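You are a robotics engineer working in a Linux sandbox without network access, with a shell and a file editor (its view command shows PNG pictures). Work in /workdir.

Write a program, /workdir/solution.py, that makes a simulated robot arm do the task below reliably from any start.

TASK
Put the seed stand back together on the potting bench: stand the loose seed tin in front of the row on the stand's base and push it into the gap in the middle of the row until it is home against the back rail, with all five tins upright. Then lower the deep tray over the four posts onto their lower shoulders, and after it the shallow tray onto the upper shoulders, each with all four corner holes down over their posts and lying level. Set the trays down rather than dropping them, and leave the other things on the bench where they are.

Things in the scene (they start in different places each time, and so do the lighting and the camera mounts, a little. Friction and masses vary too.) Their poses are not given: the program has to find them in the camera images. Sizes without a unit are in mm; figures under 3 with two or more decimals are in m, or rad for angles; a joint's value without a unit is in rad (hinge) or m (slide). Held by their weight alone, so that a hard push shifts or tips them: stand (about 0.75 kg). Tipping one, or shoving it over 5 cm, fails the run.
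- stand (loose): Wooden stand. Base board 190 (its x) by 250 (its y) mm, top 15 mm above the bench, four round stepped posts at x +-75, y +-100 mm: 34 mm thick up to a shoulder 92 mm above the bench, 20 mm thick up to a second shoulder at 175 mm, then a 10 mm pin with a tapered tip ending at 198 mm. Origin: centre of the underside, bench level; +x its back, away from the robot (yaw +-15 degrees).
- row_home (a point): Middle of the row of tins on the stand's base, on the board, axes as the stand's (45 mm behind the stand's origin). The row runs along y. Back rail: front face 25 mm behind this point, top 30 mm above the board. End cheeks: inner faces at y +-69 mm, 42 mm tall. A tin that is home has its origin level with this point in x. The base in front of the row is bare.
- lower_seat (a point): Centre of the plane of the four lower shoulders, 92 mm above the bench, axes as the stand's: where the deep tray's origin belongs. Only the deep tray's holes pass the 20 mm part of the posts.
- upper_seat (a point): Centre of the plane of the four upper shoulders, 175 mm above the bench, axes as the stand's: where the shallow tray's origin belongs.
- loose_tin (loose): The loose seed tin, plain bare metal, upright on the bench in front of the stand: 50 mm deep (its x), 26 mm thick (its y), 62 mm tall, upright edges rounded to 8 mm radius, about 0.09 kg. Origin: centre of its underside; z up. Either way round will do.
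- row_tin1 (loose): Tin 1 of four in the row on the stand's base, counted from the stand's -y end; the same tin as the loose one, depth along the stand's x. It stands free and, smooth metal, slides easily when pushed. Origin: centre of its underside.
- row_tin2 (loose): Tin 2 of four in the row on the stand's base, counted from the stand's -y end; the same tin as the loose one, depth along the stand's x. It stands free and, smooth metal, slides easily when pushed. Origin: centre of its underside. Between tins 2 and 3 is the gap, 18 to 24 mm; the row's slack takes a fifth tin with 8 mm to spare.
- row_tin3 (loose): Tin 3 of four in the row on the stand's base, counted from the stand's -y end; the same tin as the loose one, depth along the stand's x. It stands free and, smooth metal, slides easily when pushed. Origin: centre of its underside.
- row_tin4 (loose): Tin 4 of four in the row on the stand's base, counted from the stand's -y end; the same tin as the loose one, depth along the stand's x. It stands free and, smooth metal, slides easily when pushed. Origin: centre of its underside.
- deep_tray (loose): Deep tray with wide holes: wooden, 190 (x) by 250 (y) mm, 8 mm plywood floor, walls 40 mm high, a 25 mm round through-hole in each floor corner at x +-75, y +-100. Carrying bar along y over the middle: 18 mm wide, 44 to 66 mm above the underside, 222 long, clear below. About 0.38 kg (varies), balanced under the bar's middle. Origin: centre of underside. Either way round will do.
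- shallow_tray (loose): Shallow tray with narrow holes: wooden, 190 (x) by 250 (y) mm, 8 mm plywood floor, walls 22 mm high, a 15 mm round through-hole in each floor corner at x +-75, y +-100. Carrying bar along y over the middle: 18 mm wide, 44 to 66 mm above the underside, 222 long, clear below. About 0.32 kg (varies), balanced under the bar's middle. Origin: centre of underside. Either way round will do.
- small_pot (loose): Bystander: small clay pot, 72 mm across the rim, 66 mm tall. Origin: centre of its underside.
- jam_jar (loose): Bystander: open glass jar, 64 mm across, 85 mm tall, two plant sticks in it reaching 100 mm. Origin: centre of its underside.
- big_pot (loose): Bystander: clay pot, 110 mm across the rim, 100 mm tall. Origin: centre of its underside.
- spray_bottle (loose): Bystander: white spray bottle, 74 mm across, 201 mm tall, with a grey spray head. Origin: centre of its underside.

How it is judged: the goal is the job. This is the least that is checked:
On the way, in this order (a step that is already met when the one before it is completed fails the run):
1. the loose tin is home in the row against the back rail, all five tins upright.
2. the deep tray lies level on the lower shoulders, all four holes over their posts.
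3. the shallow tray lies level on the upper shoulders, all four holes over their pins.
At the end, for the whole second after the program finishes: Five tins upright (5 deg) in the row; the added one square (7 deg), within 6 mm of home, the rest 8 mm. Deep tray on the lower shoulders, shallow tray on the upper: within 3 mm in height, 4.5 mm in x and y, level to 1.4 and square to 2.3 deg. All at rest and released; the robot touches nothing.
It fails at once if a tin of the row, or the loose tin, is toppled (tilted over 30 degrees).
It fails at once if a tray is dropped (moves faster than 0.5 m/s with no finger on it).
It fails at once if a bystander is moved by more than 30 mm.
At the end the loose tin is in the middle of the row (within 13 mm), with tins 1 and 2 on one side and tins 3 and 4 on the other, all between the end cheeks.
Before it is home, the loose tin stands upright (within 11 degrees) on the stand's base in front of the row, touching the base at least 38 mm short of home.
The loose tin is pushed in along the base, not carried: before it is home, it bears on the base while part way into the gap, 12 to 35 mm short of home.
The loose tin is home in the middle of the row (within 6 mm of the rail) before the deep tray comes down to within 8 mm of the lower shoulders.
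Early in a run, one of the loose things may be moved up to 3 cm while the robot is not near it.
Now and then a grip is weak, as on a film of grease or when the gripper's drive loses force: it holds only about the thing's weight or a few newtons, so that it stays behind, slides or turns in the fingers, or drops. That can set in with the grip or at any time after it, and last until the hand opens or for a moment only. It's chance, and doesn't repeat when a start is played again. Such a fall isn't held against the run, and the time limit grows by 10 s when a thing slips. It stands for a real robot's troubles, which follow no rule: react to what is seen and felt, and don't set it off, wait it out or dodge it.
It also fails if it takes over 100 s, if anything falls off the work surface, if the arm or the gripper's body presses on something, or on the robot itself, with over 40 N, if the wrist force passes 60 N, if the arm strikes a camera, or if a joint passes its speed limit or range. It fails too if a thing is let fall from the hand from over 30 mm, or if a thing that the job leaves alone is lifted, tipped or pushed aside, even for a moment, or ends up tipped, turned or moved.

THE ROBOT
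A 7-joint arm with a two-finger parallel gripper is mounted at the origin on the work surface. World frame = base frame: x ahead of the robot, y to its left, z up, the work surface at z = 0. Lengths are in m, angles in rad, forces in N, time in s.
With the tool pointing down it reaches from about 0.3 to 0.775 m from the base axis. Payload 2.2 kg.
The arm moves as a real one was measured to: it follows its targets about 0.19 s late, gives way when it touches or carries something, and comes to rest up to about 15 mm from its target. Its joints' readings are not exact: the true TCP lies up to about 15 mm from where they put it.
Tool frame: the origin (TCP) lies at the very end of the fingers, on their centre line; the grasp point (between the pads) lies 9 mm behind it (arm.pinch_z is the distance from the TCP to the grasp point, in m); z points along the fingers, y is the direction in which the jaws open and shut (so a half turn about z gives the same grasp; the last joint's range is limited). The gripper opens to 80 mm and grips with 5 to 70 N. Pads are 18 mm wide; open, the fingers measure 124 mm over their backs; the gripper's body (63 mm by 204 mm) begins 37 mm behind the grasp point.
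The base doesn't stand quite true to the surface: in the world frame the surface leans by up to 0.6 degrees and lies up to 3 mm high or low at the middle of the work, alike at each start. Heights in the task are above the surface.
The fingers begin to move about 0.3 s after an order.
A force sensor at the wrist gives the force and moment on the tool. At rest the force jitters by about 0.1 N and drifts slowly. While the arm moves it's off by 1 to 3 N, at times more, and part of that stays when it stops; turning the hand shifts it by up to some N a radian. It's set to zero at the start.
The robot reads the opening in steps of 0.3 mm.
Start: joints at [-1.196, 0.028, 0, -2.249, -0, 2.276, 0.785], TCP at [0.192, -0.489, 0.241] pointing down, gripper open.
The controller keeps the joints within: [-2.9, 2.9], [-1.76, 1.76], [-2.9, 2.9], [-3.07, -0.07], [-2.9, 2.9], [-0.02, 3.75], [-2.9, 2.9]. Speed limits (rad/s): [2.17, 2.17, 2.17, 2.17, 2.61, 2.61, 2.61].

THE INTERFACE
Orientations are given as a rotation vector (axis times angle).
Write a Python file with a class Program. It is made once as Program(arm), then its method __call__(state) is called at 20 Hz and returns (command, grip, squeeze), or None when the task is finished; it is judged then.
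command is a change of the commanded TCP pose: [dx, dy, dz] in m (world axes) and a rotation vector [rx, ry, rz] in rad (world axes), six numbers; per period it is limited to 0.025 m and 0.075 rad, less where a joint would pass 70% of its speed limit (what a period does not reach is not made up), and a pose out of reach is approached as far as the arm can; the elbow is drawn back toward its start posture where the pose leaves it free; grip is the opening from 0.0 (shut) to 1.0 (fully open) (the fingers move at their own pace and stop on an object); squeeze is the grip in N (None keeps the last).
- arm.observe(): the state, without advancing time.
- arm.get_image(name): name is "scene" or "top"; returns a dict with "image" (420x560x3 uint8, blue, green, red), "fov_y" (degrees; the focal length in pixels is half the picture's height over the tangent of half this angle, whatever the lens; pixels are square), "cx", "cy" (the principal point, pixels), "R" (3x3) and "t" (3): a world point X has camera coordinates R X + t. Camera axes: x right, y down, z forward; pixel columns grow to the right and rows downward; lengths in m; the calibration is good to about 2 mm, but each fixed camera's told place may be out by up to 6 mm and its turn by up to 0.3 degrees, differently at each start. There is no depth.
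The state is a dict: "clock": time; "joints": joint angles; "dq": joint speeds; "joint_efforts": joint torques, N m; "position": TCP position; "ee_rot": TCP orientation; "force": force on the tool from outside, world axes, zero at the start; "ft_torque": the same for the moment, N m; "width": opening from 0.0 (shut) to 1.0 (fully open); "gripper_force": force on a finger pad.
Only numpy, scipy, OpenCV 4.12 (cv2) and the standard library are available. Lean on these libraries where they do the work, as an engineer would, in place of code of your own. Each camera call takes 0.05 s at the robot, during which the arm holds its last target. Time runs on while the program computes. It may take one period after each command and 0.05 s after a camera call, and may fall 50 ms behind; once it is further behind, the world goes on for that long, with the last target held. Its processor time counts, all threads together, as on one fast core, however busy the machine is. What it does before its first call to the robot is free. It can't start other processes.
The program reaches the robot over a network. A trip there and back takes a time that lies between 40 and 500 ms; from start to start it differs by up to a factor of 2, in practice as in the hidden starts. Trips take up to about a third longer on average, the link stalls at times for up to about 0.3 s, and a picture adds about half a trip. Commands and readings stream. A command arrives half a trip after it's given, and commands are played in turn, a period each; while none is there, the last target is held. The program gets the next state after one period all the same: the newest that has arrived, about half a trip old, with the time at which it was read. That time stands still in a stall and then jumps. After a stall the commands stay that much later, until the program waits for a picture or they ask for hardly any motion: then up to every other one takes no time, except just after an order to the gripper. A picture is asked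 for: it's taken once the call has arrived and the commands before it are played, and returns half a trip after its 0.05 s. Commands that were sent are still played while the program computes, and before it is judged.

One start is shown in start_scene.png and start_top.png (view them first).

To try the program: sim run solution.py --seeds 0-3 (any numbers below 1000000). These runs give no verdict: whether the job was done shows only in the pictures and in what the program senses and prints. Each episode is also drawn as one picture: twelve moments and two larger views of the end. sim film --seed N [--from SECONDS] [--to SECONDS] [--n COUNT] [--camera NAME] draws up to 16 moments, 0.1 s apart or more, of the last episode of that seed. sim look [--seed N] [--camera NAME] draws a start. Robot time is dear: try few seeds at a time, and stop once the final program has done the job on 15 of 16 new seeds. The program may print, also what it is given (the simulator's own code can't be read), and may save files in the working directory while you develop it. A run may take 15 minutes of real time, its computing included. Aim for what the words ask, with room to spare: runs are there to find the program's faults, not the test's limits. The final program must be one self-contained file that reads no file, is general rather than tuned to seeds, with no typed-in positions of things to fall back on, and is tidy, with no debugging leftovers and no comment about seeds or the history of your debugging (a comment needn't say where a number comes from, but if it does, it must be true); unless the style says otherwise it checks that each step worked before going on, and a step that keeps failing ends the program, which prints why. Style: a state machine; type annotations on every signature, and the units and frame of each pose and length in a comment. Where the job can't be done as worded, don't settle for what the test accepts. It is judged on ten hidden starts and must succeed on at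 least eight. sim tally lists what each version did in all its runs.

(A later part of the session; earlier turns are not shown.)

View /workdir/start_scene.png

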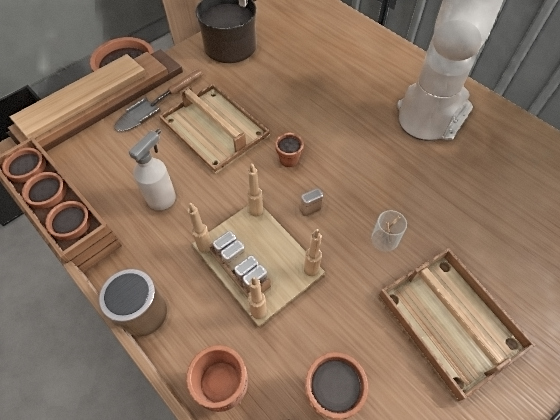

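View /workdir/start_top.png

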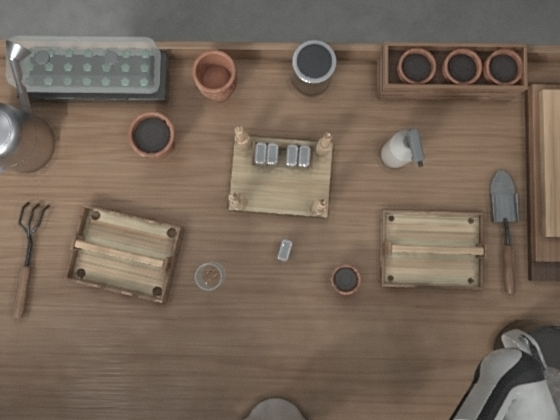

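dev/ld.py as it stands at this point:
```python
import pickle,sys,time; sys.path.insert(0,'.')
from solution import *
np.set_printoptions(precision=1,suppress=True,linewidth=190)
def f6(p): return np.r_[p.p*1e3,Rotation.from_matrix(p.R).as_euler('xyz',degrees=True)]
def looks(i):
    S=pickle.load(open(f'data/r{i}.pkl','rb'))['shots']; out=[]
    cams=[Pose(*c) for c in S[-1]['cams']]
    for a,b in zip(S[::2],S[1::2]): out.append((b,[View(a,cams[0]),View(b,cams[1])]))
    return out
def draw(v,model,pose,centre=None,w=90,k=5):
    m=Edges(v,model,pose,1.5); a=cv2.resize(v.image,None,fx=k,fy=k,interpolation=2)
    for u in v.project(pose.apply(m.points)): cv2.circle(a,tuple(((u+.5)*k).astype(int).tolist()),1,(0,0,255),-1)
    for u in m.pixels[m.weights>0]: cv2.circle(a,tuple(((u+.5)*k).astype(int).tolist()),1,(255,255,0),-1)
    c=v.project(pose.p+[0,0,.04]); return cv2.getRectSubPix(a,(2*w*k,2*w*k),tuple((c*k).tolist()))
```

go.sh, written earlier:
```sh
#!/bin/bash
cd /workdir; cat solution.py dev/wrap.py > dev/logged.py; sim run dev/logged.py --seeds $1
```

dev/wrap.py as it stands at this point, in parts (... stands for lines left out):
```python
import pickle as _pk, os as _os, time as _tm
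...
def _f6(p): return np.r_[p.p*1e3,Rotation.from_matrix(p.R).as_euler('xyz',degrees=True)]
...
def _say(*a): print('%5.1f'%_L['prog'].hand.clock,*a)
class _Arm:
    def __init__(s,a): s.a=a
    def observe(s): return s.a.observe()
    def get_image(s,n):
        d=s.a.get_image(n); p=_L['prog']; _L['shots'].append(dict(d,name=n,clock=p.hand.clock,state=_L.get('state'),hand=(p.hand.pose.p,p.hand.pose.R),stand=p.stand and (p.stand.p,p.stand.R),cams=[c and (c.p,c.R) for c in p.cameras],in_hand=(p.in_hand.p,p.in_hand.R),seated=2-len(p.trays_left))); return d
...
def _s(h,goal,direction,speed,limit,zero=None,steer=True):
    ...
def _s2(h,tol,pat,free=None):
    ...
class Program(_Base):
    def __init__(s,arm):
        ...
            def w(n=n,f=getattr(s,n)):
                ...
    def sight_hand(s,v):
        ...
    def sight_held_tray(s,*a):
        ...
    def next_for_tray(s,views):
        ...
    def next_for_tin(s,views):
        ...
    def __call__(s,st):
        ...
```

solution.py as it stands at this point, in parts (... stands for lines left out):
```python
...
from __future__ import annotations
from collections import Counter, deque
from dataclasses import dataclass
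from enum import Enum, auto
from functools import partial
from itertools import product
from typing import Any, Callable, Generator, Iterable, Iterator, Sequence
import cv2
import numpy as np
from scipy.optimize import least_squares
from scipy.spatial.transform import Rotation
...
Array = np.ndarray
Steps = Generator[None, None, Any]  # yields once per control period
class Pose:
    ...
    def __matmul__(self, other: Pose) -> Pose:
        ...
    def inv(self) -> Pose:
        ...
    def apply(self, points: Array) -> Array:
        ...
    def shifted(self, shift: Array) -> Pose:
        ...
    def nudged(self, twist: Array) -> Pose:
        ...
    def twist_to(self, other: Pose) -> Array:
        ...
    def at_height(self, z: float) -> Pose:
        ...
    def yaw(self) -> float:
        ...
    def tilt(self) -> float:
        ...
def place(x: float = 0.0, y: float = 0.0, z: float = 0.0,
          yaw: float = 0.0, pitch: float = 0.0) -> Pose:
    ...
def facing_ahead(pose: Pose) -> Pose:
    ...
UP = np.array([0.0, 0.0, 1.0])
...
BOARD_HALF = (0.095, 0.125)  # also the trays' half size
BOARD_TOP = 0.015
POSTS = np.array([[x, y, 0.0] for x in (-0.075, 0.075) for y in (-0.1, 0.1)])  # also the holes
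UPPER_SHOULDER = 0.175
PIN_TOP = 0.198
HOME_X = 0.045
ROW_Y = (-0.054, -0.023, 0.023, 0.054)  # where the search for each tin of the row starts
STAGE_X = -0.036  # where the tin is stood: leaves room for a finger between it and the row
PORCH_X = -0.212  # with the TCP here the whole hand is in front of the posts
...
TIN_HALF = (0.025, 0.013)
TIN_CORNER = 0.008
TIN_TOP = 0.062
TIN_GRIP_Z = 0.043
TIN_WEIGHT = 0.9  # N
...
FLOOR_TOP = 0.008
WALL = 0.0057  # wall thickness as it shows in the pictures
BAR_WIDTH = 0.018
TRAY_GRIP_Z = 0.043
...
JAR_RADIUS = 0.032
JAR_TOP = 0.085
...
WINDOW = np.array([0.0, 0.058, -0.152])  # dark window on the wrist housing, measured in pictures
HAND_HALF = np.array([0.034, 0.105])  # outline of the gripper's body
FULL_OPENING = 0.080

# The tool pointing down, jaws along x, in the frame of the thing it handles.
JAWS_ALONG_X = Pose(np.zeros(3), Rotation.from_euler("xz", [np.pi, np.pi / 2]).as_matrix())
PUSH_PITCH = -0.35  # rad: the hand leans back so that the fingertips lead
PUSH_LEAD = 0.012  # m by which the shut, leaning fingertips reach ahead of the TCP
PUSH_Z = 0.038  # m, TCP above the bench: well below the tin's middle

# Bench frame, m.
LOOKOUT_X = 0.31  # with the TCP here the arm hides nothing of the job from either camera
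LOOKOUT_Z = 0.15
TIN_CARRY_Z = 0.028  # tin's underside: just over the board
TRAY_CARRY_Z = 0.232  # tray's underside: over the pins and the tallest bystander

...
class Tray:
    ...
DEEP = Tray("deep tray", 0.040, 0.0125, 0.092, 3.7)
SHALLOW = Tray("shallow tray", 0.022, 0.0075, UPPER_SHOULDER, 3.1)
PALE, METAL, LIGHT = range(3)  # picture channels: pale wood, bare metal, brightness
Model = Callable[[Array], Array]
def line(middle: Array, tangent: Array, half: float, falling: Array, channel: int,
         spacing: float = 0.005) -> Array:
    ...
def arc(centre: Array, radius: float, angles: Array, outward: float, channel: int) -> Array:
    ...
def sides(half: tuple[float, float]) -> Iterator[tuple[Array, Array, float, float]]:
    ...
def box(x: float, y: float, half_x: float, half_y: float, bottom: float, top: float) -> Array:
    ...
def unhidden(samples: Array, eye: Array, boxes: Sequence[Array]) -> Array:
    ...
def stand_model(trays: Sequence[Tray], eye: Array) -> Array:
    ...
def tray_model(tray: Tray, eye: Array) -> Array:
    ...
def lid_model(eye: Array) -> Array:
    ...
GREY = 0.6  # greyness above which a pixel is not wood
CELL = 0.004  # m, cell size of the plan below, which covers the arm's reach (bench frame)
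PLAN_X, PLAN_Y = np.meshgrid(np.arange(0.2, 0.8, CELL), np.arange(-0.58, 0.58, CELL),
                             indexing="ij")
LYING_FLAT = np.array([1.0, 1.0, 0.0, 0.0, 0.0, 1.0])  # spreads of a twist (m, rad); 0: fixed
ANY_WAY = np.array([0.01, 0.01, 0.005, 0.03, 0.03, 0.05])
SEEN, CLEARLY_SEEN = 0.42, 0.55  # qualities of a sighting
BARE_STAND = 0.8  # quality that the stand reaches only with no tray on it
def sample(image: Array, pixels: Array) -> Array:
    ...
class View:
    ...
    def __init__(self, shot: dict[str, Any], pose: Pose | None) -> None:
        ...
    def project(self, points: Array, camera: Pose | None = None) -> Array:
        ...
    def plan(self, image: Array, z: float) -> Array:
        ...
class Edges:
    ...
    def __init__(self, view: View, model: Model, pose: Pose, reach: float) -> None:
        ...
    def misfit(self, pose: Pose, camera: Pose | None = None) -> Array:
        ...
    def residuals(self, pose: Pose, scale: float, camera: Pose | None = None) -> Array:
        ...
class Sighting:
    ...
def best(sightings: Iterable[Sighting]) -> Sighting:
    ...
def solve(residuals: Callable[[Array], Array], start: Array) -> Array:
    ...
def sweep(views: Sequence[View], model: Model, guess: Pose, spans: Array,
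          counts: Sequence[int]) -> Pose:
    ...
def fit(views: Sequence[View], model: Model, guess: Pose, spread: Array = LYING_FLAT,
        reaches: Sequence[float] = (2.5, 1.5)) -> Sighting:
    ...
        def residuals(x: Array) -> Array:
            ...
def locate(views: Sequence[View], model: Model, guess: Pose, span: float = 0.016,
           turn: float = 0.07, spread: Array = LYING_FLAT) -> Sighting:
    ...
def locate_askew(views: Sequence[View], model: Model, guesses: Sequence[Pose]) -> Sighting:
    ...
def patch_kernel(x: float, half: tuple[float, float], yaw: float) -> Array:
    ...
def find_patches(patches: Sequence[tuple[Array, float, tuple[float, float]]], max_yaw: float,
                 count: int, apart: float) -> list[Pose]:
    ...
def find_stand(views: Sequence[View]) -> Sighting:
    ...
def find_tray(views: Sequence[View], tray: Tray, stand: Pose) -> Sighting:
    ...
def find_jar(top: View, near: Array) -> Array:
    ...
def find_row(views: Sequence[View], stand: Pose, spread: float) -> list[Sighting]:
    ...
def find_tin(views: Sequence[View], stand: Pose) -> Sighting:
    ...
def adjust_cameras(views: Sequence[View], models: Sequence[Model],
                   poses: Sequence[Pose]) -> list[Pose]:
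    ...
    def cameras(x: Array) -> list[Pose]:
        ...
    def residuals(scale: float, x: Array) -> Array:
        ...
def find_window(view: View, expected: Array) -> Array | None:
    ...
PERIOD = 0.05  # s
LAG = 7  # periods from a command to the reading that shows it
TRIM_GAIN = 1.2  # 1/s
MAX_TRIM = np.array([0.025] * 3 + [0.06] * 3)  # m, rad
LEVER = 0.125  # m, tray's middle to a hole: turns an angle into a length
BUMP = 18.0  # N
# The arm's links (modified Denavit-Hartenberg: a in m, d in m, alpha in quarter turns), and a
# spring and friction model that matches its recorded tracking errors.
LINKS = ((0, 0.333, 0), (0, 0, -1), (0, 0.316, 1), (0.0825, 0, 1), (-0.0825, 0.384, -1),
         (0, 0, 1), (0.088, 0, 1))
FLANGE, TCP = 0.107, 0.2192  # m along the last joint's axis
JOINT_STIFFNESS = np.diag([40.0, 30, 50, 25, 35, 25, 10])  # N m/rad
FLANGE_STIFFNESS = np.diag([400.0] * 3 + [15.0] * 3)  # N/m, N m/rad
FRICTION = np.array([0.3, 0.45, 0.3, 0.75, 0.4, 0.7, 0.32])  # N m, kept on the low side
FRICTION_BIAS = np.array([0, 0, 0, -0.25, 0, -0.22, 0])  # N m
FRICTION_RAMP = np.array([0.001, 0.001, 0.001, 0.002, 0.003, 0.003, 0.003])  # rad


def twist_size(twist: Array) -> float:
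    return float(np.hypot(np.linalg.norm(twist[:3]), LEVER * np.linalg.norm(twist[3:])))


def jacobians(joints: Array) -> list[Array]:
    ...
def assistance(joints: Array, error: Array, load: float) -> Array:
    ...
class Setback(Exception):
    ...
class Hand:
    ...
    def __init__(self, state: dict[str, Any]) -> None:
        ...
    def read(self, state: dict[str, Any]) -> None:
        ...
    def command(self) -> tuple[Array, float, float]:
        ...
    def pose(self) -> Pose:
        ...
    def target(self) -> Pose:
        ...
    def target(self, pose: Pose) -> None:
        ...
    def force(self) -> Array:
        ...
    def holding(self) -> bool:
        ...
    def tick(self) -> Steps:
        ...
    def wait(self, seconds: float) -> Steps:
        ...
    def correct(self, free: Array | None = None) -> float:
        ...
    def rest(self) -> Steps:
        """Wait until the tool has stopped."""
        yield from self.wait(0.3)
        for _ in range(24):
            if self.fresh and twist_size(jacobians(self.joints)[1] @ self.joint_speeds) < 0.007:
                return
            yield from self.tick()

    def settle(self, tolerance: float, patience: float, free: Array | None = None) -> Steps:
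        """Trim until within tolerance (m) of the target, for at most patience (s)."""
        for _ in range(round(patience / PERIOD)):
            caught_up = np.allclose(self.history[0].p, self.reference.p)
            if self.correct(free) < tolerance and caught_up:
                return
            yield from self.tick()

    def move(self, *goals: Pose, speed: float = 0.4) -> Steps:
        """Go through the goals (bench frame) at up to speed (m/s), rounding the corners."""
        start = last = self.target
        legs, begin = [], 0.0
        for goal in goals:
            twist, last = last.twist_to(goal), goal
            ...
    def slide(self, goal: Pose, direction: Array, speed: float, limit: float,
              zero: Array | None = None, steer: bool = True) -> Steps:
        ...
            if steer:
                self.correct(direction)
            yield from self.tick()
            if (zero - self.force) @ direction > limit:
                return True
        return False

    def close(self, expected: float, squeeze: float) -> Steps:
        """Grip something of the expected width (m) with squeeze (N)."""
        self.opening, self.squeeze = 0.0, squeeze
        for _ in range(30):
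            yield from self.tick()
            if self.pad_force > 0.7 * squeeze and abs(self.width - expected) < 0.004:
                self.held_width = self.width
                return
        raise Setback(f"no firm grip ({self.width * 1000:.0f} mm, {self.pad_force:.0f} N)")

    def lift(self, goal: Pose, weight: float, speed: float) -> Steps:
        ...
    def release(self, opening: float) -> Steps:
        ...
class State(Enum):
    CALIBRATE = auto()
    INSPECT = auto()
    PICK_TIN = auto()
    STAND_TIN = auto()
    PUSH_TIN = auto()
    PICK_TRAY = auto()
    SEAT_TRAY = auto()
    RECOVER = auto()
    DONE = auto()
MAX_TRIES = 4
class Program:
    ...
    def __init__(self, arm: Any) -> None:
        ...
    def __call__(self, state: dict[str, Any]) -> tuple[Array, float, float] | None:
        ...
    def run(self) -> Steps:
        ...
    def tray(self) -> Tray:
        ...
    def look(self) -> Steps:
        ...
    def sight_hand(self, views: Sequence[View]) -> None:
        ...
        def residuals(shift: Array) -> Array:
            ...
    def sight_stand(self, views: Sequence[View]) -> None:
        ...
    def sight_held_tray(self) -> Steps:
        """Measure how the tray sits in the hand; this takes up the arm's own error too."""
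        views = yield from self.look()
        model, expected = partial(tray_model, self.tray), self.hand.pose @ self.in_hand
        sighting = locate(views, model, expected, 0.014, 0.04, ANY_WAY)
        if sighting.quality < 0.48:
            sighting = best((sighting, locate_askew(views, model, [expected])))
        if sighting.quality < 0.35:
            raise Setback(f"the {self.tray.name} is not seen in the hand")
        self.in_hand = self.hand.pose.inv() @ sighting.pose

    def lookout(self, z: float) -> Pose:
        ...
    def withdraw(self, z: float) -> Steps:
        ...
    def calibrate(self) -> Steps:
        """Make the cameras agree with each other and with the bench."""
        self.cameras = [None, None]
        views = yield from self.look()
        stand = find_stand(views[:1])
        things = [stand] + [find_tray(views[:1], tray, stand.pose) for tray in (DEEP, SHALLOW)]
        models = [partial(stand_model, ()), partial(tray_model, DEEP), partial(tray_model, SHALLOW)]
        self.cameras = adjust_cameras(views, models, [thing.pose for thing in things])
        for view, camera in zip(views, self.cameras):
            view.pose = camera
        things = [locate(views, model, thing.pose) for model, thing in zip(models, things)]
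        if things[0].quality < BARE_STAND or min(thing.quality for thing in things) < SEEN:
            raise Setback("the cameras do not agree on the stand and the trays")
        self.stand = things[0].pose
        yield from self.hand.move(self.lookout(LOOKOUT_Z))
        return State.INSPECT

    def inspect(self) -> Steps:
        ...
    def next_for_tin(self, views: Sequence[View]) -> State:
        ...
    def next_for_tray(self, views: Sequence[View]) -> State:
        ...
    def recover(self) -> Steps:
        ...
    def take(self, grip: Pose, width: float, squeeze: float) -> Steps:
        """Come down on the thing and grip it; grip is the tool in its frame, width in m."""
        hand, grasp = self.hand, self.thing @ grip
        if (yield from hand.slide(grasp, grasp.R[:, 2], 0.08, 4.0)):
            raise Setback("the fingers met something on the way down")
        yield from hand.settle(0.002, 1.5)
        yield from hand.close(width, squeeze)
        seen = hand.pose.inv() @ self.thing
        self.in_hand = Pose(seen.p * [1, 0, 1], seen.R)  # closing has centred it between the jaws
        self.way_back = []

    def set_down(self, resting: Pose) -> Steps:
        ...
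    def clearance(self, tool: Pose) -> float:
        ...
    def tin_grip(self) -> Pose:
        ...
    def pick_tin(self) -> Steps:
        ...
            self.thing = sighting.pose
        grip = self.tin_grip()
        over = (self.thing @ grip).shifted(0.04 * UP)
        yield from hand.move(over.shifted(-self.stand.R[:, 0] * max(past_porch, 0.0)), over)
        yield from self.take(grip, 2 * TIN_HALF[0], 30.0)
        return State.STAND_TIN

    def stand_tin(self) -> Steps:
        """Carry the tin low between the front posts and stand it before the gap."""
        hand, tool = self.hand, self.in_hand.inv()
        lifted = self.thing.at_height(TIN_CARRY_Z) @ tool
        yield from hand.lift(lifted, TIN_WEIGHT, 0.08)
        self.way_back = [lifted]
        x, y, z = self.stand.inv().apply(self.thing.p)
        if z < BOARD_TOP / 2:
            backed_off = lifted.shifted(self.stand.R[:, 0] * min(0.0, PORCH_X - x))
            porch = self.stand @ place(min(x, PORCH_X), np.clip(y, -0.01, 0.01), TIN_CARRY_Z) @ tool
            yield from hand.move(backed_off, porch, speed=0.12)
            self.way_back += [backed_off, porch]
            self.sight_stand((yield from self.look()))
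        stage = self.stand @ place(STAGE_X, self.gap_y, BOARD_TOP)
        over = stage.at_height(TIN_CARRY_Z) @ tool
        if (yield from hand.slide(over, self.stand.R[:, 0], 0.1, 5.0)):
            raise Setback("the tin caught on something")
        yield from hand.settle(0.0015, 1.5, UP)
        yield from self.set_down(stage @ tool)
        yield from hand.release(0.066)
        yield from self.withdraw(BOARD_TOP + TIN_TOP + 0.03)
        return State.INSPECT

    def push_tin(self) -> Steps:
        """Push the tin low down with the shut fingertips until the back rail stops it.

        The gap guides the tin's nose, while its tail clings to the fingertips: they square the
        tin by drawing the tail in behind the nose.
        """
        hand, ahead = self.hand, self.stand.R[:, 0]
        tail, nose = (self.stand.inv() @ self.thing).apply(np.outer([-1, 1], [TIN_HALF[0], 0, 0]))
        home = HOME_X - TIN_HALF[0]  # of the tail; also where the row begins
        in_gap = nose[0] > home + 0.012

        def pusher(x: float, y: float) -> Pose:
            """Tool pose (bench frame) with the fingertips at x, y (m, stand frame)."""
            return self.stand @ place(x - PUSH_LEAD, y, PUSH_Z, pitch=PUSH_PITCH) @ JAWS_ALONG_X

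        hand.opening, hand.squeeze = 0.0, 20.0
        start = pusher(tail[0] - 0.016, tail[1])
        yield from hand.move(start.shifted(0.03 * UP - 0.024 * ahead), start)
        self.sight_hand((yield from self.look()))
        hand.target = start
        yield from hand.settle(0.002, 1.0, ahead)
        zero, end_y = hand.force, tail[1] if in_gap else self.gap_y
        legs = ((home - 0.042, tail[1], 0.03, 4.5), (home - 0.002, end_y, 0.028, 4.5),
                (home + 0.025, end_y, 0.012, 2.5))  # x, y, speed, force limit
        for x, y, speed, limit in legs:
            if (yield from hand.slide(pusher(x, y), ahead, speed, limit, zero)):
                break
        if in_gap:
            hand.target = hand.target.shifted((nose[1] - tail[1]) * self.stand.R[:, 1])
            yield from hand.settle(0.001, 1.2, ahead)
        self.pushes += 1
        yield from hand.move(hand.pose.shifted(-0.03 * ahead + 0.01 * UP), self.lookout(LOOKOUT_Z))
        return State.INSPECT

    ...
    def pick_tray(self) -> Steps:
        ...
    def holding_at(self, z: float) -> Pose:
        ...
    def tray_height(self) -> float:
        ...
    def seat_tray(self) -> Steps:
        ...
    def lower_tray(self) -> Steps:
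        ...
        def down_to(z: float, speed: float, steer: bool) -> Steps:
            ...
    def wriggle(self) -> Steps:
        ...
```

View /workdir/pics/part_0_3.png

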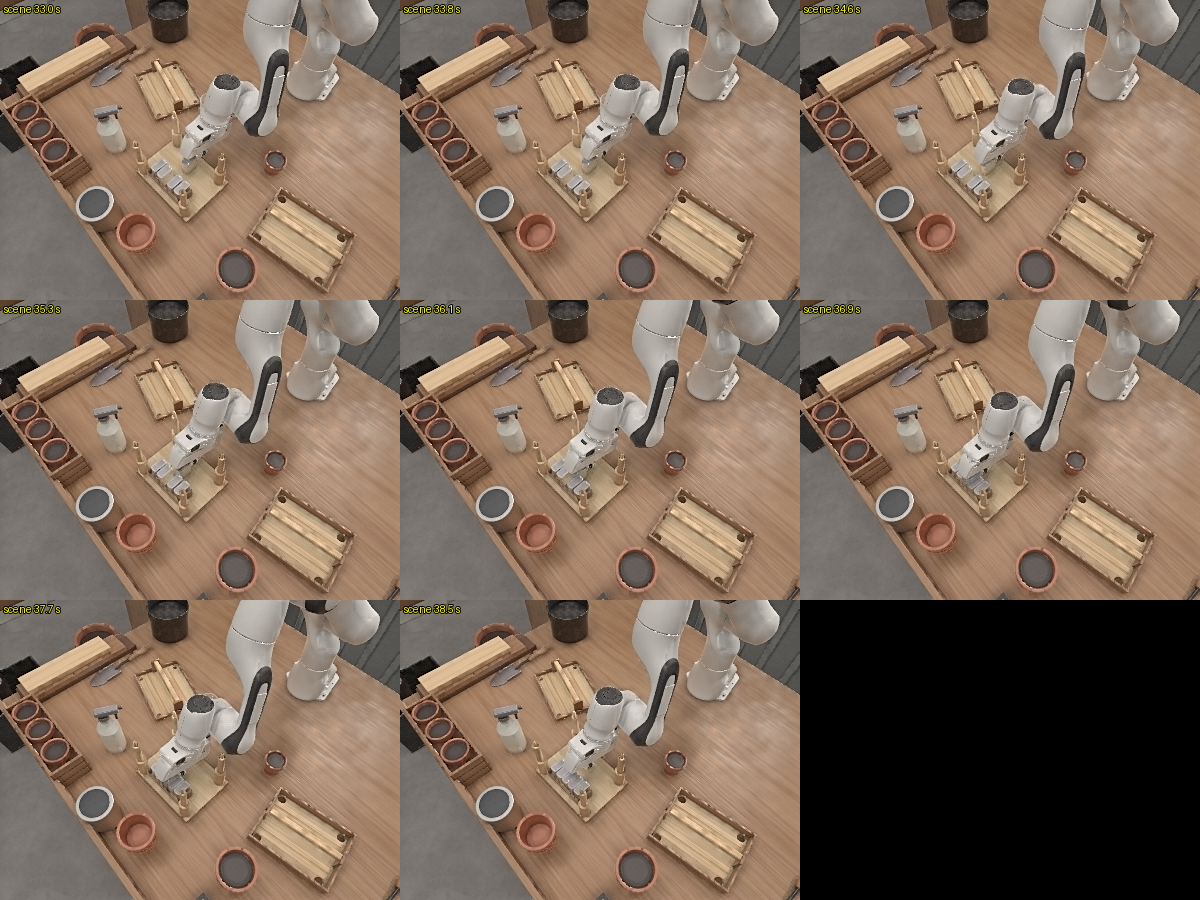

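```bash
cd /workdir; python3 - <<'E'
s=open('solution.py').read()
def rep(a,b):
    global s
    assert s.count(a)==1,a
    s=s.replace(a,b)
def between(a,b,new):
    global s
    i=s.index(a); j=s.index(b,i) if b else len(s); s=s[:i]+new+s[j:]
rep("[0.3, 0.45, 0.3, 0.75, 0.4, 0.7, 0.32]","[0.2, 0.45, 0.2, 0.75, 0.35, 0.7, 0.25]")
rep("[0.001, 0.001, 0.001, 0.002, 0.003, 0.003, 0.003]","[0.003, 0.0015, 0.003, 0.002, 0.005, 0.003, 0.008]")
between('    def settle(','    def move(','''    def settle(self, tolerance: float, patience: float, free: Array | None = None) -> Steps:
        """Trim until within tolerance (m) of the target, for at most patience (s)."""
        yield from self.wait(LAG * PERIOD)
        for _ in range(round(patience / PERIOD)):
            if self.correct(free) < tolerance:
                return
            yield from self.tick()

''')
between('    def close(','    def lift(','''    def close(self, squeeze: float) -> None:
        self.opening, self.squeeze = 0.0, squeeze

    def await_grip(self, expected: float) -> Steps:
        """Wait until the closing fingers hold something of the expected width (m)."""
        for _ in range(24):
            if self.pad_force > 0.7 * self.squeeze and abs(self.width - expected) < 0.004:
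                self.held_width = self.width
                return
            yield from self.tick()
        raise Setback(f"no firm grip ({self.width * 1000:.0f} mm, {self.pad_force:.0f} N)")

''')
rep('''        yield from hand.settle(0.002, 1.5)
        yield from hand.close(width, squeeze)
''','''        yield from hand.settle(0.003, 1.2)
        hand.close(squeeze)
        self.sight_hand((yield from self.look()))
        yield from hand.await_grip(width)
''')
rep("        hand.opening, hand.squeeze = 0.0, 20.0\n","        hand.close(20.0)\n")
between('        if z < BOARD_TOP / 2:','        yield from self.set_down(stage','''        if z < BOARD_TOP / 2:
            backed_off = lifted.shifted(self.stand.R[:, 0] * min(0.0, PORCH_X - x))
            porch = self.stand @ place(min(x, PORCH_X), np.clip(y, -0.01, 0.01), TIN_CARRY_Z) @ tool
            yield from hand.move(backed_off, porch, speed=0.12)
            self.way_back += [backed_off, porch]
        yield from self.advance_tin(STAGE_X - 0.028)
        views = yield from self.look()
        self.sight_hand(views)
        self.sight_stand(views)
        yield from self.advance_tin(STAGE_X)
        yield from hand.settle(0.0012, 1.2, UP)
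        stage = self.stand @ place(STAGE_X, self.gap_y, BOARD_TOP)
''')
rep('''    def stand_tin(self)''','''    def advance_tin(self, x: float) -> Steps:
        """Carry the tin toward the gap as far as x (m, stand frame)."""
        goal = self.stand @ place(x, self.gap_y, TIN_CARRY_Z) @ self.in_hand.inv()
        if (yield from self.hand.slide(goal, self.stand.R[:, 0], 0.1, 5.0)):
            raise Setback("the tin caught on something")

    def stand_tin(self)''')
rep('''        views = yield from self.look()
        self.sight_hand(views)
        sighting = locate(views[1:], lid_model''','''        views = yield from self.look()
        self.sight_hand(views)
        self.sight_stand(views)
        sighting = locate(views[1:], lid_model''')
rep('''        """Make the cameras agree with each other and with the bench."""''','''        """Make the cameras agree with each other and with the bench, then go to the lookout."""''')
open('solution.py','w').write(s)
w=open('dev/wrap.py').read()
w=w.replace("hand=(p.hand.pose.p,p.hand.pose.R),","hand=(p.hand.pose.p,p.hand.pose.R),joints=p.hand.joints,offset=p.hand.offset,")
open('dev/wrap.py','w').write(w)
E
cat > dev/tinonly.py <<'E'

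_P=Program
class Program(_P):
    def next_for_tray(s,views): return State.DONE
    def sight_hand(s,v):
        super().sight_hand(v); _say('      off',_L['state'],s.hand.offset*1e3,'q3 %.2f'%s.hand.joints[2])
E
cat solution.py dev/wrap.py dev/tinonly.py > dev/logged.py; sim run dev/logged.py --seeds 3-6 | grep -v "drawn"
```

```text
seed 3: ran (39.7 s, 1.3 s of it while the program computed)
  peaks (forces smoothed over 0.04 s; joint_speed as a share of its limit): {'wrist_N': 4.71, 'joint_speed': 0.62}
  printed:
      5.0       off inspect [-2.9 -0.6 -1.9] q3 0.14
      5.0 inspect stand [622.4 -25.1   2.3] thing [-195.2   97.1    0.     0.     0.    -8.2] gap -0.5 -> PICK_TIN
      6.9       off pick_tin [-3.9 -1.6 -1.9] q3 0.27
      9.2       off pick_tin [-3.7 -1.5 -1.9] q3 0.13
      9.3   tin in hand [ 0.1 -0.9 42.4 -0.3  0.2  0.6] clear 21 jar [ 380. -156.]
     13.6       off stand_tin [-3.3  1.3 -3.5] q3 0.03
     15.5    contact v 0.02 short 18.3 dF [-1.  -0.   2.3] at(stand) [-35.9  -1.   57.7]
     18.5       off inspect [-3.  -0.5 -2. ] q3 -0.01
     18.5 inspect stand [622.5 -25.2   2.4] thing [-37.9   2.9  15.    0.    0.    0.1] gap -0.5 -> PUSH_TIN
     20.9       off push_tin [-3.3 -0.8 -1.9] q3 0.14
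     26.4    contact v 0.012 short 24.1 dF [-2.9  0.   1.3] at(stand) [ 8.9 -0.6 37.1]
     28.8       off inspect [-3.  -0.6 -1.9] q3 0.03
     28.8 inspect stand [622.8 -25.1   2.4] thing [44.5  0.3 15.   0.   0.  -4.9] gap -1.2 -> PUSH_TIN
     31.4       off push_tin [-2.6 -0.3 -2.4] q3 0.05
     34.1    contact v 0.012 short 23.4 dF [-2.6  0.1  1. ] at(stand) [ 9.6  1.5 39.1]
     38.0       off inspect [-3.  -0.6 -1.7] q3 0.07
     38.0    tin home [44.6 -2.1  0.3] 0.59 [ 43.5 -53.9  -1.6] [ 44.4 -26.6  -1.1] [44.7 26.  -4.5] [43.7 54.3  1. ]
     38.0 inspect stand [624.4 -25.2   2.4] thing [44.6 -2.1 15.   0.   0.   0.3] gap -0.3 -> DONE
    Done after 38.0 s: tin home, both trays seated.
    saved 8
seed 4: ran (30.04 s, 1.3 s of it while the program computed)
  peaks (forces smoothed over 0.04 s; joint_speed as a share of its limit): {'wrist_N': 5.84, 'joint_speed': 0.55}
  printed:
      5.1       off inspect [-4.7  0.3 -3. ] q3 0.34
      5.1 inspect stand [655.7   1.6 -12. ] thing [-230.    13.3    0.     0.     0.    -9.2] gap 0.0 -> PICK_TIN
      7.0       off pick_tin [-5.1 -0.4 -3.8] q3 0.23
      9.2       off pick_tin [-4.9  0.5 -3. ] q3 0.11
      9.3   tin in hand [ 0.3 -0.2 43.3 -0.2  0.2 24.5] clear 12 jar [372. 144.]
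     13.1       off stand_tin [-4.9  3.2 -4.2] q3 0.03
     14.9    contact v 0.02 short 18.9 dF [-1.1  0.3  2.3] at(stand) [-35.8  -0.3  59.2]
     18.0       off inspect [-4.7  0.7 -2.9] q3 0.08
     18.0 inspect stand [655.6   1.6 -12. ] thing [-38.3   2.1  15.    0.    0.   -0.1] gap -0.0 -> PUSH_TIN
     20.3       off push_tin [-3.8  0.4 -3.1] q3 -0.18
     25.9    contact v 0.012 short 22.7 dF [-2.7  0.2  1.2] at(stand) [10.3  0.  37.2]
     28.4       off inspect [-4.5  0.7 -2.9] q3 -0.06
     28.4    tin home [44.5  0.5 -3.4] 0.57 [ 44.  -54.1  -1.8] [ 44.2 -27.3   4.9] [44.3 25.4 -2.1] [44.3 53.9  1.1]
     28.4 inspect stand [655.6   1.7 -12. ] thing [44.5  0.5 15.   0.   0.  -3.4] gap -0.9 -> DONE
    Done after 28.4 s: tin home, both trays seated.
    saved 6
seed 5: ran (31.45 s, 1.35 s of it while the program computed)
  peaks (forces smoothed over 0.04 s; joint_speed as a share of its limit): {'wrist_N': 5.58, 'joint_speed': 0.55}
  printed:
      5.3       off inspect [-1.1 -2.3 -2.5] q3 0.29
      5.3 inspect stand [652.9  25.9  -6.1] thing [-211.1  -82.8    0.     0.     0.   -19.1] gap 1.0 -> PICK_TIN
      7.4       off pick_tin [-1.3 -1.2 -2.5] q3 0.14
      9.7       off pick_tin [-1.6 -0.2 -1.7] q3 0.07
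      9.7   tin in hand [ 0.2  0.6 43.4 -0.1  0.2  0. ] clear 19 jar [ 372. -156.]
     13.9       off stand_tin [-1.5  1.3 -2.3] q3 0.06
     15.7    contact v 0.02 short 19.7 dF [-1.3  0.2  2.2] at(stand) [-36.5   1.6  60.1]
     19.2       off inspect [-1.2 -1.9 -2.7] q3 0.07
     19.2 inspect stand [652.9  25.9  -6.1] thing [-39.2   4.3  15.    0.    0.   -0.8] gap 0.9 -> PUSH_TIN
     21.7       off push_tin [-0.4 -2.5 -2.5] q3 -0.16
     27.4    contact v 0.012 short 22.3 dF [-2.7 -0.1  1.3] at(stand) [10.7  0.9 37.3]
     29.9       off inspect [-1.1 -1.8 -2.7] q3 -0.05
     29.9    tin home [44.8  1.1 -2.7] 0.68 [ 43.5 -53.9  -2.6] [ 44.5 -26.7   4. ] [44.7 26.6 -6. ] [44.1 53.  -0.4]
     29.9 inspect stand [652.9  25.9  -6.1] thing [44.8  1.1 15.   0.   0.  -2.7] gap -0.1 -> DONE
    Done after 29.9 s: tin home, both trays seated.
    saved 7
seed 6: ran (39.42 s, 1.77 s of it while the program computed)
  peaks (forces smoothed over 0.04 s; joint_speed as a share of its limit): {'wrist_N': 5.75, 'joint_speed': 0.54}
  printed:
      5.2       off inspect [-1.8 -1.3 -2.3] q3 0.20
      5.2 inspect stand [642.5 -15.7  -3.5] thing [-204.7  -51.8    0.     0.     0.     4.4] gap 0.0 -> PICK_TIN
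      7.1       off pick_tin [-1.1 -0.  -1.6] q3 0.08
      9.2       off pick_tin [-1.5 -0.3 -1.7] q3 0.05
      9.3   tin in hand [ 0.1 -0.7 42.5  0.1  0.2  0.1] clear 26 jar [ 380. -148.]
    9.5 s, STAND_TIN: the grip went weak.
      9.5 RECOVER
     10.9    contact v 0.02 short 16.9 dF [-0.7 -0.1  2.1] at(stand) [-221.3  -64.2   41.5]
     13.8       off inspect [-1.7 -1.1 -2. ] q3 0.12
     13.8 inspect stand [642.5 -15.7  -3.6] thing [-224.   -62.6    0.     0.     0.     4.2] gap 0.1 -> PICK_TIN
     15.6       off pick_tin [-1.2 -0.2 -1.5] q3 -0.03
     17.9       off pick_tin [-1.3 -0.2 -1.1] q3 0.01
     18.0   tin in hand [ 0.2 -0.3 43.   0.1  0.2  0. ] clear 27 jar [ 380. -148.]
     22.3       off stand_tin [-1.3  1.8 -2.1] q3 0.02
     24.2    contact v 0.02 short 19.2 dF [-0.7  0.1  3. ] at(stand) [-35.8  -0.2  59.2]
     27.1       off inspect [-1.6 -0.8 -2.1] q3 0.01
     27.1 inspect stand [642.5 -15.8  -3.5] thing [-38.2   1.9  15.    0.    0.    0.3] gap 0.1 -> PUSH_TIN
     29.5       off push_tin [-0.7 -0.4 -1.4] q3 -0.07
     35.2    contact v 0.012 short 23.4 dF [-2.8 -0.   1.2] at(stand) [ 9.6 -0.1 37.3]
     37.7       off inspect [-1.7 -1.3 -2.2] q3 0.01
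     37.7    tin home [44.5  0.8 -0.9] 0.57 [ 44.5 -53.   -0.1] [ 44.4 -26.6   6.2] [43.6 26.1 -0.1] [43.3 53.   2.4]
     37.7 inspect stand [642.7 -15.7  -3.5] thing [44.5  0.8 15.   0.   0.  -0.9] gap -0.3 -> DONE
    Done after 37.7 s: tin home, both trays seated.
    saved 9
4 run
```

```bash
cd /workdir; cat > dev/t15.py <<'E'
from ld import *
rows=[]
for i in (8,6,9):
    L=looks(i); k=[j for j,(s,V) in enumerate(L) if s['state']=='stand_tin'][-1]; r=[]
    ih=Pose(*L[k][0]['in_hand'])
    for j in (k-1,k):
        s,V=L[j]; H=Pose(*s['hand']); H=H.shifted(L[j+1][0]['offset']-s['offset']); v=V[1]; K=10
        a=cv2.resize(v.image,None,fx=K,fy=K,interpolation=2); T=H@ih
        pts=lid_model(None)[:,:3]
        for P,c in ((T.apply(pts),(0,0,255)),(T.apply(pts*[1,1,0]),(0,255,0)),(H.apply(np.array([WINDOW]+[[x,y,0] for x in(-.009,.009) for y in(-.025,.025)])),(255,0,0))):
            for u in v.project(P): cv2.circle(a,tuple(((u+.5)*K).astype(int).tolist()),2,c,-1)
        r.append(cv2.getRectSubPix(a,(700,620),tuple((v.project(H.p+[0,0,.04])*K).tolist())))
    rows.append(np.hstack(r))
cv2.imwrite('pics/a.png',np.vstack(rows))
E
python3 dev/t15.py
```

View /workdir/pics/a.png

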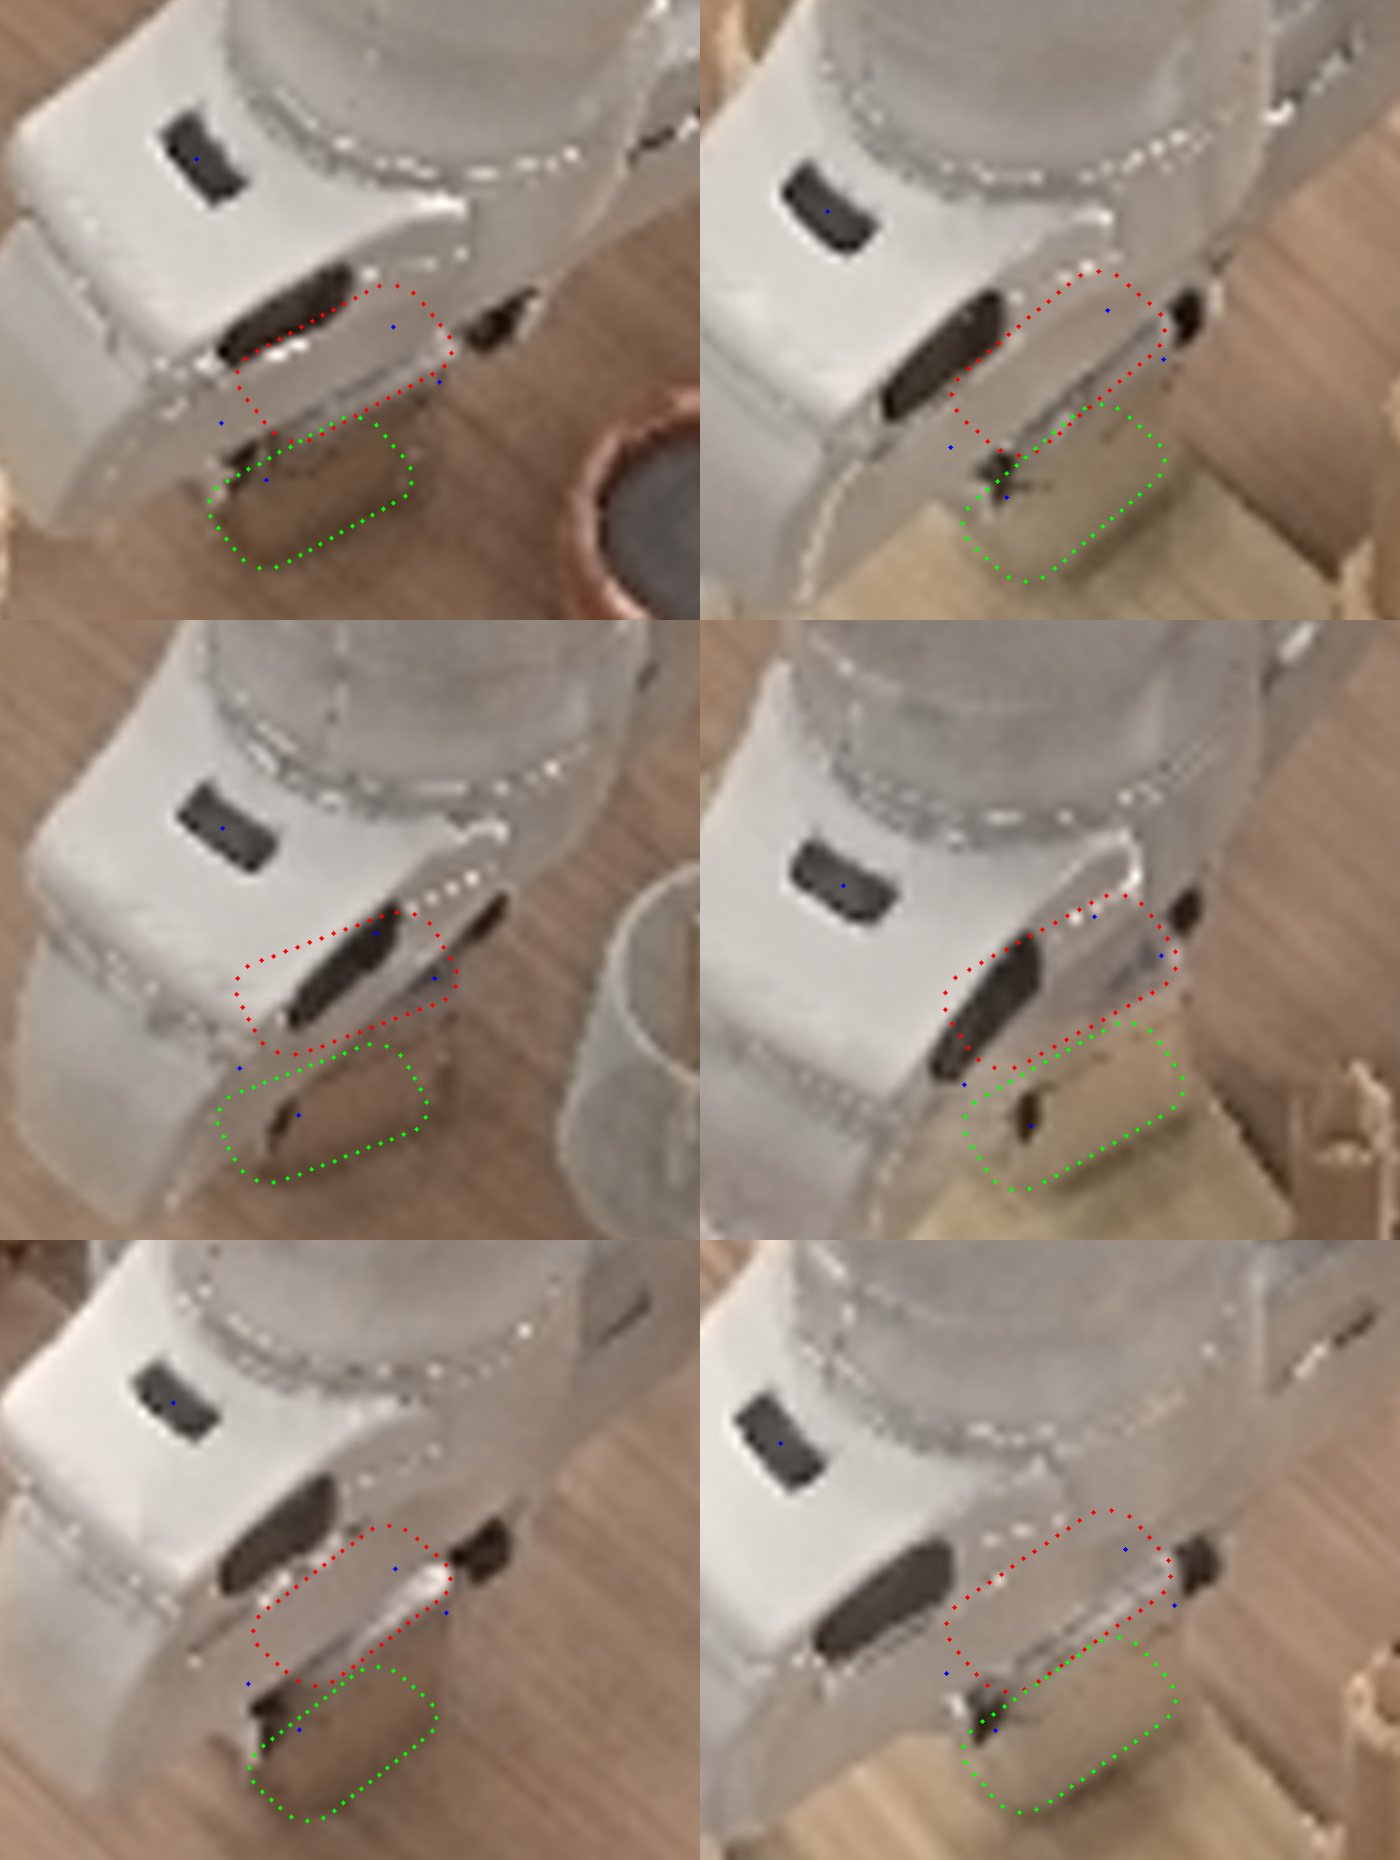

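```bash
cd /workdir; python3 - <<'E'
s=open('solution.py').read()
def rep(a,b):
    global s
    assert s.count(a)==1,a
    s=s.replace(a,b)
def between(a,b,new):
    global s
    i=s.index(a); j=s.index(b,i) if b else len(s); s=s[:i]+new+s[j:]
rep('''PUSH_Z = 0.038  # m, TCP above the bench: well below the tin's middle
''','''PUSH_Z = 0.038  # m, TCP above the bench: below the tin's middle

# As the arm reaches out, its fingertips veer to the left of what is known (m per m, measured):
PUSH_VEER = 0.025  # by the readings alone
CARRY_VEER = 0.015  # with the wrist sighted at both ends
''')
between('    def advance_tin(','    def push_tin(','''    def stand_tin(self) -> Steps:
        """Carry the tin low between the front posts and stand it before the gap."""
        hand, tool = self.hand, self.in_hand.inv()
        x, y, z = self.stand.inv().apply(self.thing.p)
        aim_y = self.gap_y - CARRY_VEER * (STAGE_X - x)

        def carrying(x: float, y: float) -> Pose:
            """Tool pose (bench frame) with the tin square over x, y (m, stand frame)."""
            return self.stand @ place(x, y, TIN_CARRY_Z) @ tool

        def advance(x: float) -> Steps:
            if (yield from hand.slide(carrying(x, aim_y), self.stand.R[:, 0], 0.1, 5.0)):
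                raise Setback("the tin caught on something")

        lifted = self.thing.at_height(TIN_CARRY_Z) @ tool
        yield from hand.lift(lifted, TIN_WEIGHT, 0.08)
        self.way_back = [lifted]
        if z < BOARD_TOP / 2:
            way = [lifted.shifted(self.stand.R[:, 0] * min(0.0, PORCH_X - x)),
                   carrying(min(x, PORCH_X), np.clip(y, -0.01, 0.01))]
            yield from hand.move(*way, speed=0.12)
            self.way_back += way
            yield from advance(STAGE_X - 0.028)
            views = yield from self.look()
            self.sight_hand(views)
            self.sight_stand(views)
        else:
            yield from hand.move(carrying(min(x, STAGE_X), aim_y), speed=0.1)
        yield from advance(STAGE_X)
        yield from hand.settle(0.0012, 1.2, UP)
        yield from self.set_down(self.stand @ place(STAGE_X, aim_y, BOARD_TOP) @ tool)
        yield from hand.release(0.066)
        yield from self.withdraw(BOARD_TOP + TIN_TOP + 0.03)
        return State.INSPECT

''')
rep('''            return self.stand @ place(x - PUSH_LEAD, y, PUSH_Z, pitch=PUSH_PITCH) @ JAWS_ALONG_X
''','''            y -= PUSH_VEER * (np.clip(x, tail[0], home) - tail[0])
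            return self.stand @ place(x - PUSH_LEAD, y, PUSH_Z, pitch=PUSH_PITCH) @ JAWS_ALONG_X
''')
open('solution.py','w').write(s)
E
dev/go.sh 6-9 | grep -v drawn
```

```text
seed 6: ran (85.67 s, 2.28 s of it while the program computed)
  peaks (forces smoothed over 0.04 s; joint_speed as a share of its limit): {'wrist_N': 5.93, 'joint_speed': 0.59}
  printed:
      5.0 inspect stand [642.5 -15.7  -3.5] thing [-204.6  -51.7    0.     0.     0.     4.4] gap 0.1 -> PICK_TIN
      9.0   tin in hand [ 0.2 -0.5 42.9  0.1  0.2  0.1] clear 27 jar [ 380. -148.]
    9.2 s, STAND_TIN: the grip went weak.
      9.2 RECOVER
     14.0 inspect stand [642.5 -15.7  -3.6] thing [-224.2  -62.3    0.     0.     0.     3.8] gap 0.0 -> PICK_TIN
     18.2   tin in hand [ 0.2 -0.1 43.   0.1  0.3  0. ] clear 28 jar [ 380. -148.]
     24.4    contact v 0.02 short 19.2 dF [-0.8  0.3  2.9] at(stand) [-35.8  -2.8  59.2]
     27.4 inspect stand [642.5 -15.7  -3.5] thing [-38.2  -0.7  15.    0.    0.    0.1] gap 0.1 -> PUSH_TIN
     35.4    contact v 0.012 short 23.4 dF [-2.6  0.2  1. ] at(stand) [ 9.6 -2.1 37.3]
     37.8    tin home [44.6  0.2  0.8] 0.54 [ 44.6 -52.9  -0.2] [ 44.4 -26.7   5.9] [43.4 25.7 -0.7] [43.4 53.1  2.4]
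     37.8 inspect stand [642.5 -15.8  -3.5] thing [-184.7  365.2    0.     0.     0.    18.4] gap -0.5 -> PICK_TRAY
    43.5 s, SEAT_TRAY: the grip went weak.
     43.5 RECOVER
     49.3 inspect stand [642.6 -15.7  -3.5] thing [-186.3  364.6    0.     0.     0.    17.7] gap -0.5 -> PICK_TRAY
     58.6    held change [1.5 8.7 0.5 0.9 0.2 0.5]
     64.1    contact v 0.022 short 35.7 dF [-0.2  0.   5.6] at(stand) [ -1.2  -8.5 136.1]
     67.3    on seat? deep tray [-1.3 -2.2 -0.1 -0.2 -0.1 -0.3] 0.59
     67.3 inspect stand [642.6 -15.7  -3.5] thing [-187.7 -361.4    0.     0.     0.    -3.7] gap -0.5 -> PICK_TRAY
     77.2    held change [-4.6  3.2 -1.6  0.5  0.5  0.6]
     81.0    contact v 0.022 short 35.4 dF [-1.8 -0.2  5.3] at(stand) [  5.   -3.3 221. ]
     84.2    on seat? shallow tray [ 1.1 -1.2 -0.1 -0.3  0.3 -0.2] 0.69
     84.2 inspect stand [642.6 -15.7  -3.5] thing [  1.1  -1.2 174.9  -0.3   0.3  -0.2] gap -0.5 -> DONE
    Done after 84.2 s: tin home, both trays seated.
    saved 13
seed 7: ran (69.32 s, 4.42 s of it while the program computed)
  peaks (forces smoothed over 0.04 s; joint_speed as a share of its limit): {'wrist_N': 7.73, 'joint_speed': 0.58}
  printed:
      4.7 inspect stand [642.6  36.4  -7.9] thing [-203.5 -112.6    0.     0.     0.   -17.7] gap -0.7 -> PICK_TIN
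      9.1   tin in hand [ 0.2 -1.4 43.  -0.1  0.2  0.1] clear 13 jar [360. 156.]
     15.9    contact v 0.02 short 19.5 dF [-1.   0.4  2.3] at(stand) [-35.8  -4.2  59.4]
     18.9 inspect stand [642.6  36.4  -7.9] thing [-38.7  -0.6  15.    0.    0.   -0.5] gap -0.7 -> PUSH_TIN
     26.9    contact v 0.012 short 22.6 dF [-2.7  0.1  1. ] at(stand) [10.4 -2.7 37.2]
     29.2    tin home [44.8 -0.8 -2.3] 0.52 [ 43.7 -53.1   1.4] [ 44.5 -27.8   2.6] [44.4 25.5 -4.6] [44.8 53.5  1.7]
     29.2 inspect stand [642.6  36.3  -7.9] thing [-264.4  290.6    0.     0.     0.    24.6] gap -1.1 -> PICK_TRAY
     38.4    held change [-0.9  7.8 -2.   0.5 -0.   0.5]
     45.0    contact v 0.022 short 33.9 dF [-1.6 -0.3  5.8] at(stand) [  1.3  -8.1 133.6]
     48.4    on seat? deep tray [ 0.2 -2.2 -1.  -0.2 -0.2 -0.4] 0.49
     48.4 inspect stand [642.6  36.3  -7.9] thing [ -97.3 -403.9    0.     0.     0.    -2.3] gap -1.1 -> PICK_TRAY
     60.1    held change [-4.7  0.8 -2.1  0.7  0.1  0.5]
     64.5    contact v 0.022 short 34.5 dF [-1.3  0.2  4.6] at(stand) [  6.2  -1.1 217.9]
     67.9    on seat? shallow tray [ 2.2 -0.3 -0.5 -0.2  0.2 -0.2] 0.73
     67.9 inspect stand [642.6  36.3  -7.9] thing [  2.2  -0.3 174.5  -0.2   0.2  -0.2] gap -1.1 -> DONE
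    Done after 67.9 s: tin home, both trays seated.
    saved 11
seed 8: ran (66.1 s, 1.93 s of it while the program computed)
  peaks (forces smoothed over 0.04 s; joint_speed as a share of its limit): {'wrist_N': 6.97, 'joint_speed': 0.58}
  printed:
      5.4 inspect stand [633.9  41.    8.2] thing [-188.9  -61.8    0.     0.     0.   -20.6] gap -0.8 -> PICK_TIN
      9.8   tin in hand [  0.1  -0.2  42.8  -0.2   0.2 -24. ] clear 9 jar [376. 156.]
     15.6    contact v 0.02 short 19.1 dF [-0.9  0.1  2.2] at(stand) [-36.   -3.1  59. ]
     18.8 inspect stand [633.9  41.    8.2] thing [-37.5  -0.3  15.    0.    0.    0.3] gap -0.8 -> PUSH_TIN
     26.9    contact v 0.012 short 24.6 dF [-2.9 -0.3  1.5] at(stand) [ 8.4 -3.  37.1]
     29.6    tin home [44.7  0.2 -2.2] 0.61 [ 44.3 -54.1  -1. ] [ 44.4 -27.5   5.1] [44.3 26.2 -4.6] [43.4 53.9  0.4]
     29.6 inspect stand [636.5  41.4   8.2] thing [-223.  -378.7    0.     0.     0.   -12.5] gap -0.6 -> PICK_TRAY
     39.5    held change [-3.1  2.4 -1.1  0.3  0.7  0.6]
     45.1    contact v 0.022 short 35.6 dF [-1.2  0.2  5.2] at(stand) [  2.9  -1.7 135. ]
     48.6    on seat? deep tray [-0.7 -1.9 -0.8 -0.3  0.2 -0.6] 0.58
     48.6 inspect stand [636.5  41.4   8.2] thing [-168.7  327.4    0.     0.     0.   -19.3] gap -0.6 -> PICK_TRAY
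     57.7    held change [ 1.8  9.8 -1.4  1.2 -0.4  0.4]
     61.4    contact v 0.022 short 34.7 dF [-1.3  0.1  4.9] at(stand) [ -1.  -10.  216.1]
     64.7    on seat? shallow tray [ 0.4 -1.6 -0.3 -0.3  0.2 -0.2] 0.74
     64.7 inspect stand [636.5  41.4   8.2] thing [  0.4  -1.6 174.7  -0.3   0.2  -0.2] gap -0.6 -> DONE
    Done after 64.7 s: tin home, both trays seated.
    saved 10
seed 9: ran (76.18 s, 3.89 s of it while the program computed)
  peaks (forces smoothed over 0.04 s; joint_speed as a share of its limit): {'wrist_N': 5.41, 'joint_speed': 0.61}
  printed:
      5.1 inspect stand [654.4 -17.9   7.9] thing [-225.6  110.9    0.     0.     0.    19.5] gap -0.0 -> PICK_TIN
      9.3   tin in hand [ 0.2 -1.2 42.   0.   0.3  0.1] clear 28 jar [380. 136.]
     15.6    contact v 0.02 short 18.9 dF [-1.7  0.7  5.4] at(stand) [-36.7  -4.2  57.9]
     18.6 inspect stand [654.4 -17.9   7.9] thing [-37.7  -1.   15.    0.    0.   -1.9] gap 0.0 -> PUSH_TIN
     26.8    contact v 0.012 short 21.2 dF [-2.5 -0.7  0.7] at(stand) [11.8 -1.4 37.6]
     29.2 inspect stand [659.4 -17.7   7. ] thing [44.8 -0.1 15.   0.   0.  -4.9] gap -1.2 -> PUSH_TIN
     34.6    contact v 0.012 short 23.7 dF [-2.8  0.   1.2] at(stand) [ 9.3  2.9 39. ]
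     38.8    tin home [44.4 -2.5  1. ] 0.57 [ 44.4 -53.2  -0.3] [ 44.7 -27.    1.3] [43.7 25.7 -5.9] [43.7 53.3  1.3]
     38.8 inspect stand [661.9 -17.8   7.1] thing [-211.4 -337.4    0.     0.     0.    -4.9] gap -0.7 -> PICK_TRAY
     48.3    held change [-3.4  3.8  0.5  0.   0.3  0.4]
     53.1    contact v 0.022 short 37.1 dF [-1.9  0.7  5.4] at(stand) [  4.2  -3.1 134.9]
     56.4    on seat? deep tray [ 0.3 -2.7  0.8 -0.  -0.2 -0.4] 0.5
     56.4 inspect stand [661.9 -17.8   7.1] thing [-121.   417.7    0.     0.     0.    -2.9] gap -0.7 -> PICK_TRAY
     68.4    held change [ 2.7  8.9  1.6  1.  -1.3  0.4]
     71.5    contact v 0.022 short 37.0 dF [-1.5  0.   5.1] at(stand) [ -0.5  -8.9 215. ]
     74.7    on seat? shallow tray [ 0.8 -1.9  0.9 -0.4 -0.2 -0.1] 0.76
     74.7 inspect stand [661.9 -17.8   7.1] thing [  0.8  -1.9 175.9  -0.4  -0.2  -0.1] gap -0.7 -> DONE
    Done after 74.7 s: tin home, both trays seated.
    saved 12
4 run
```

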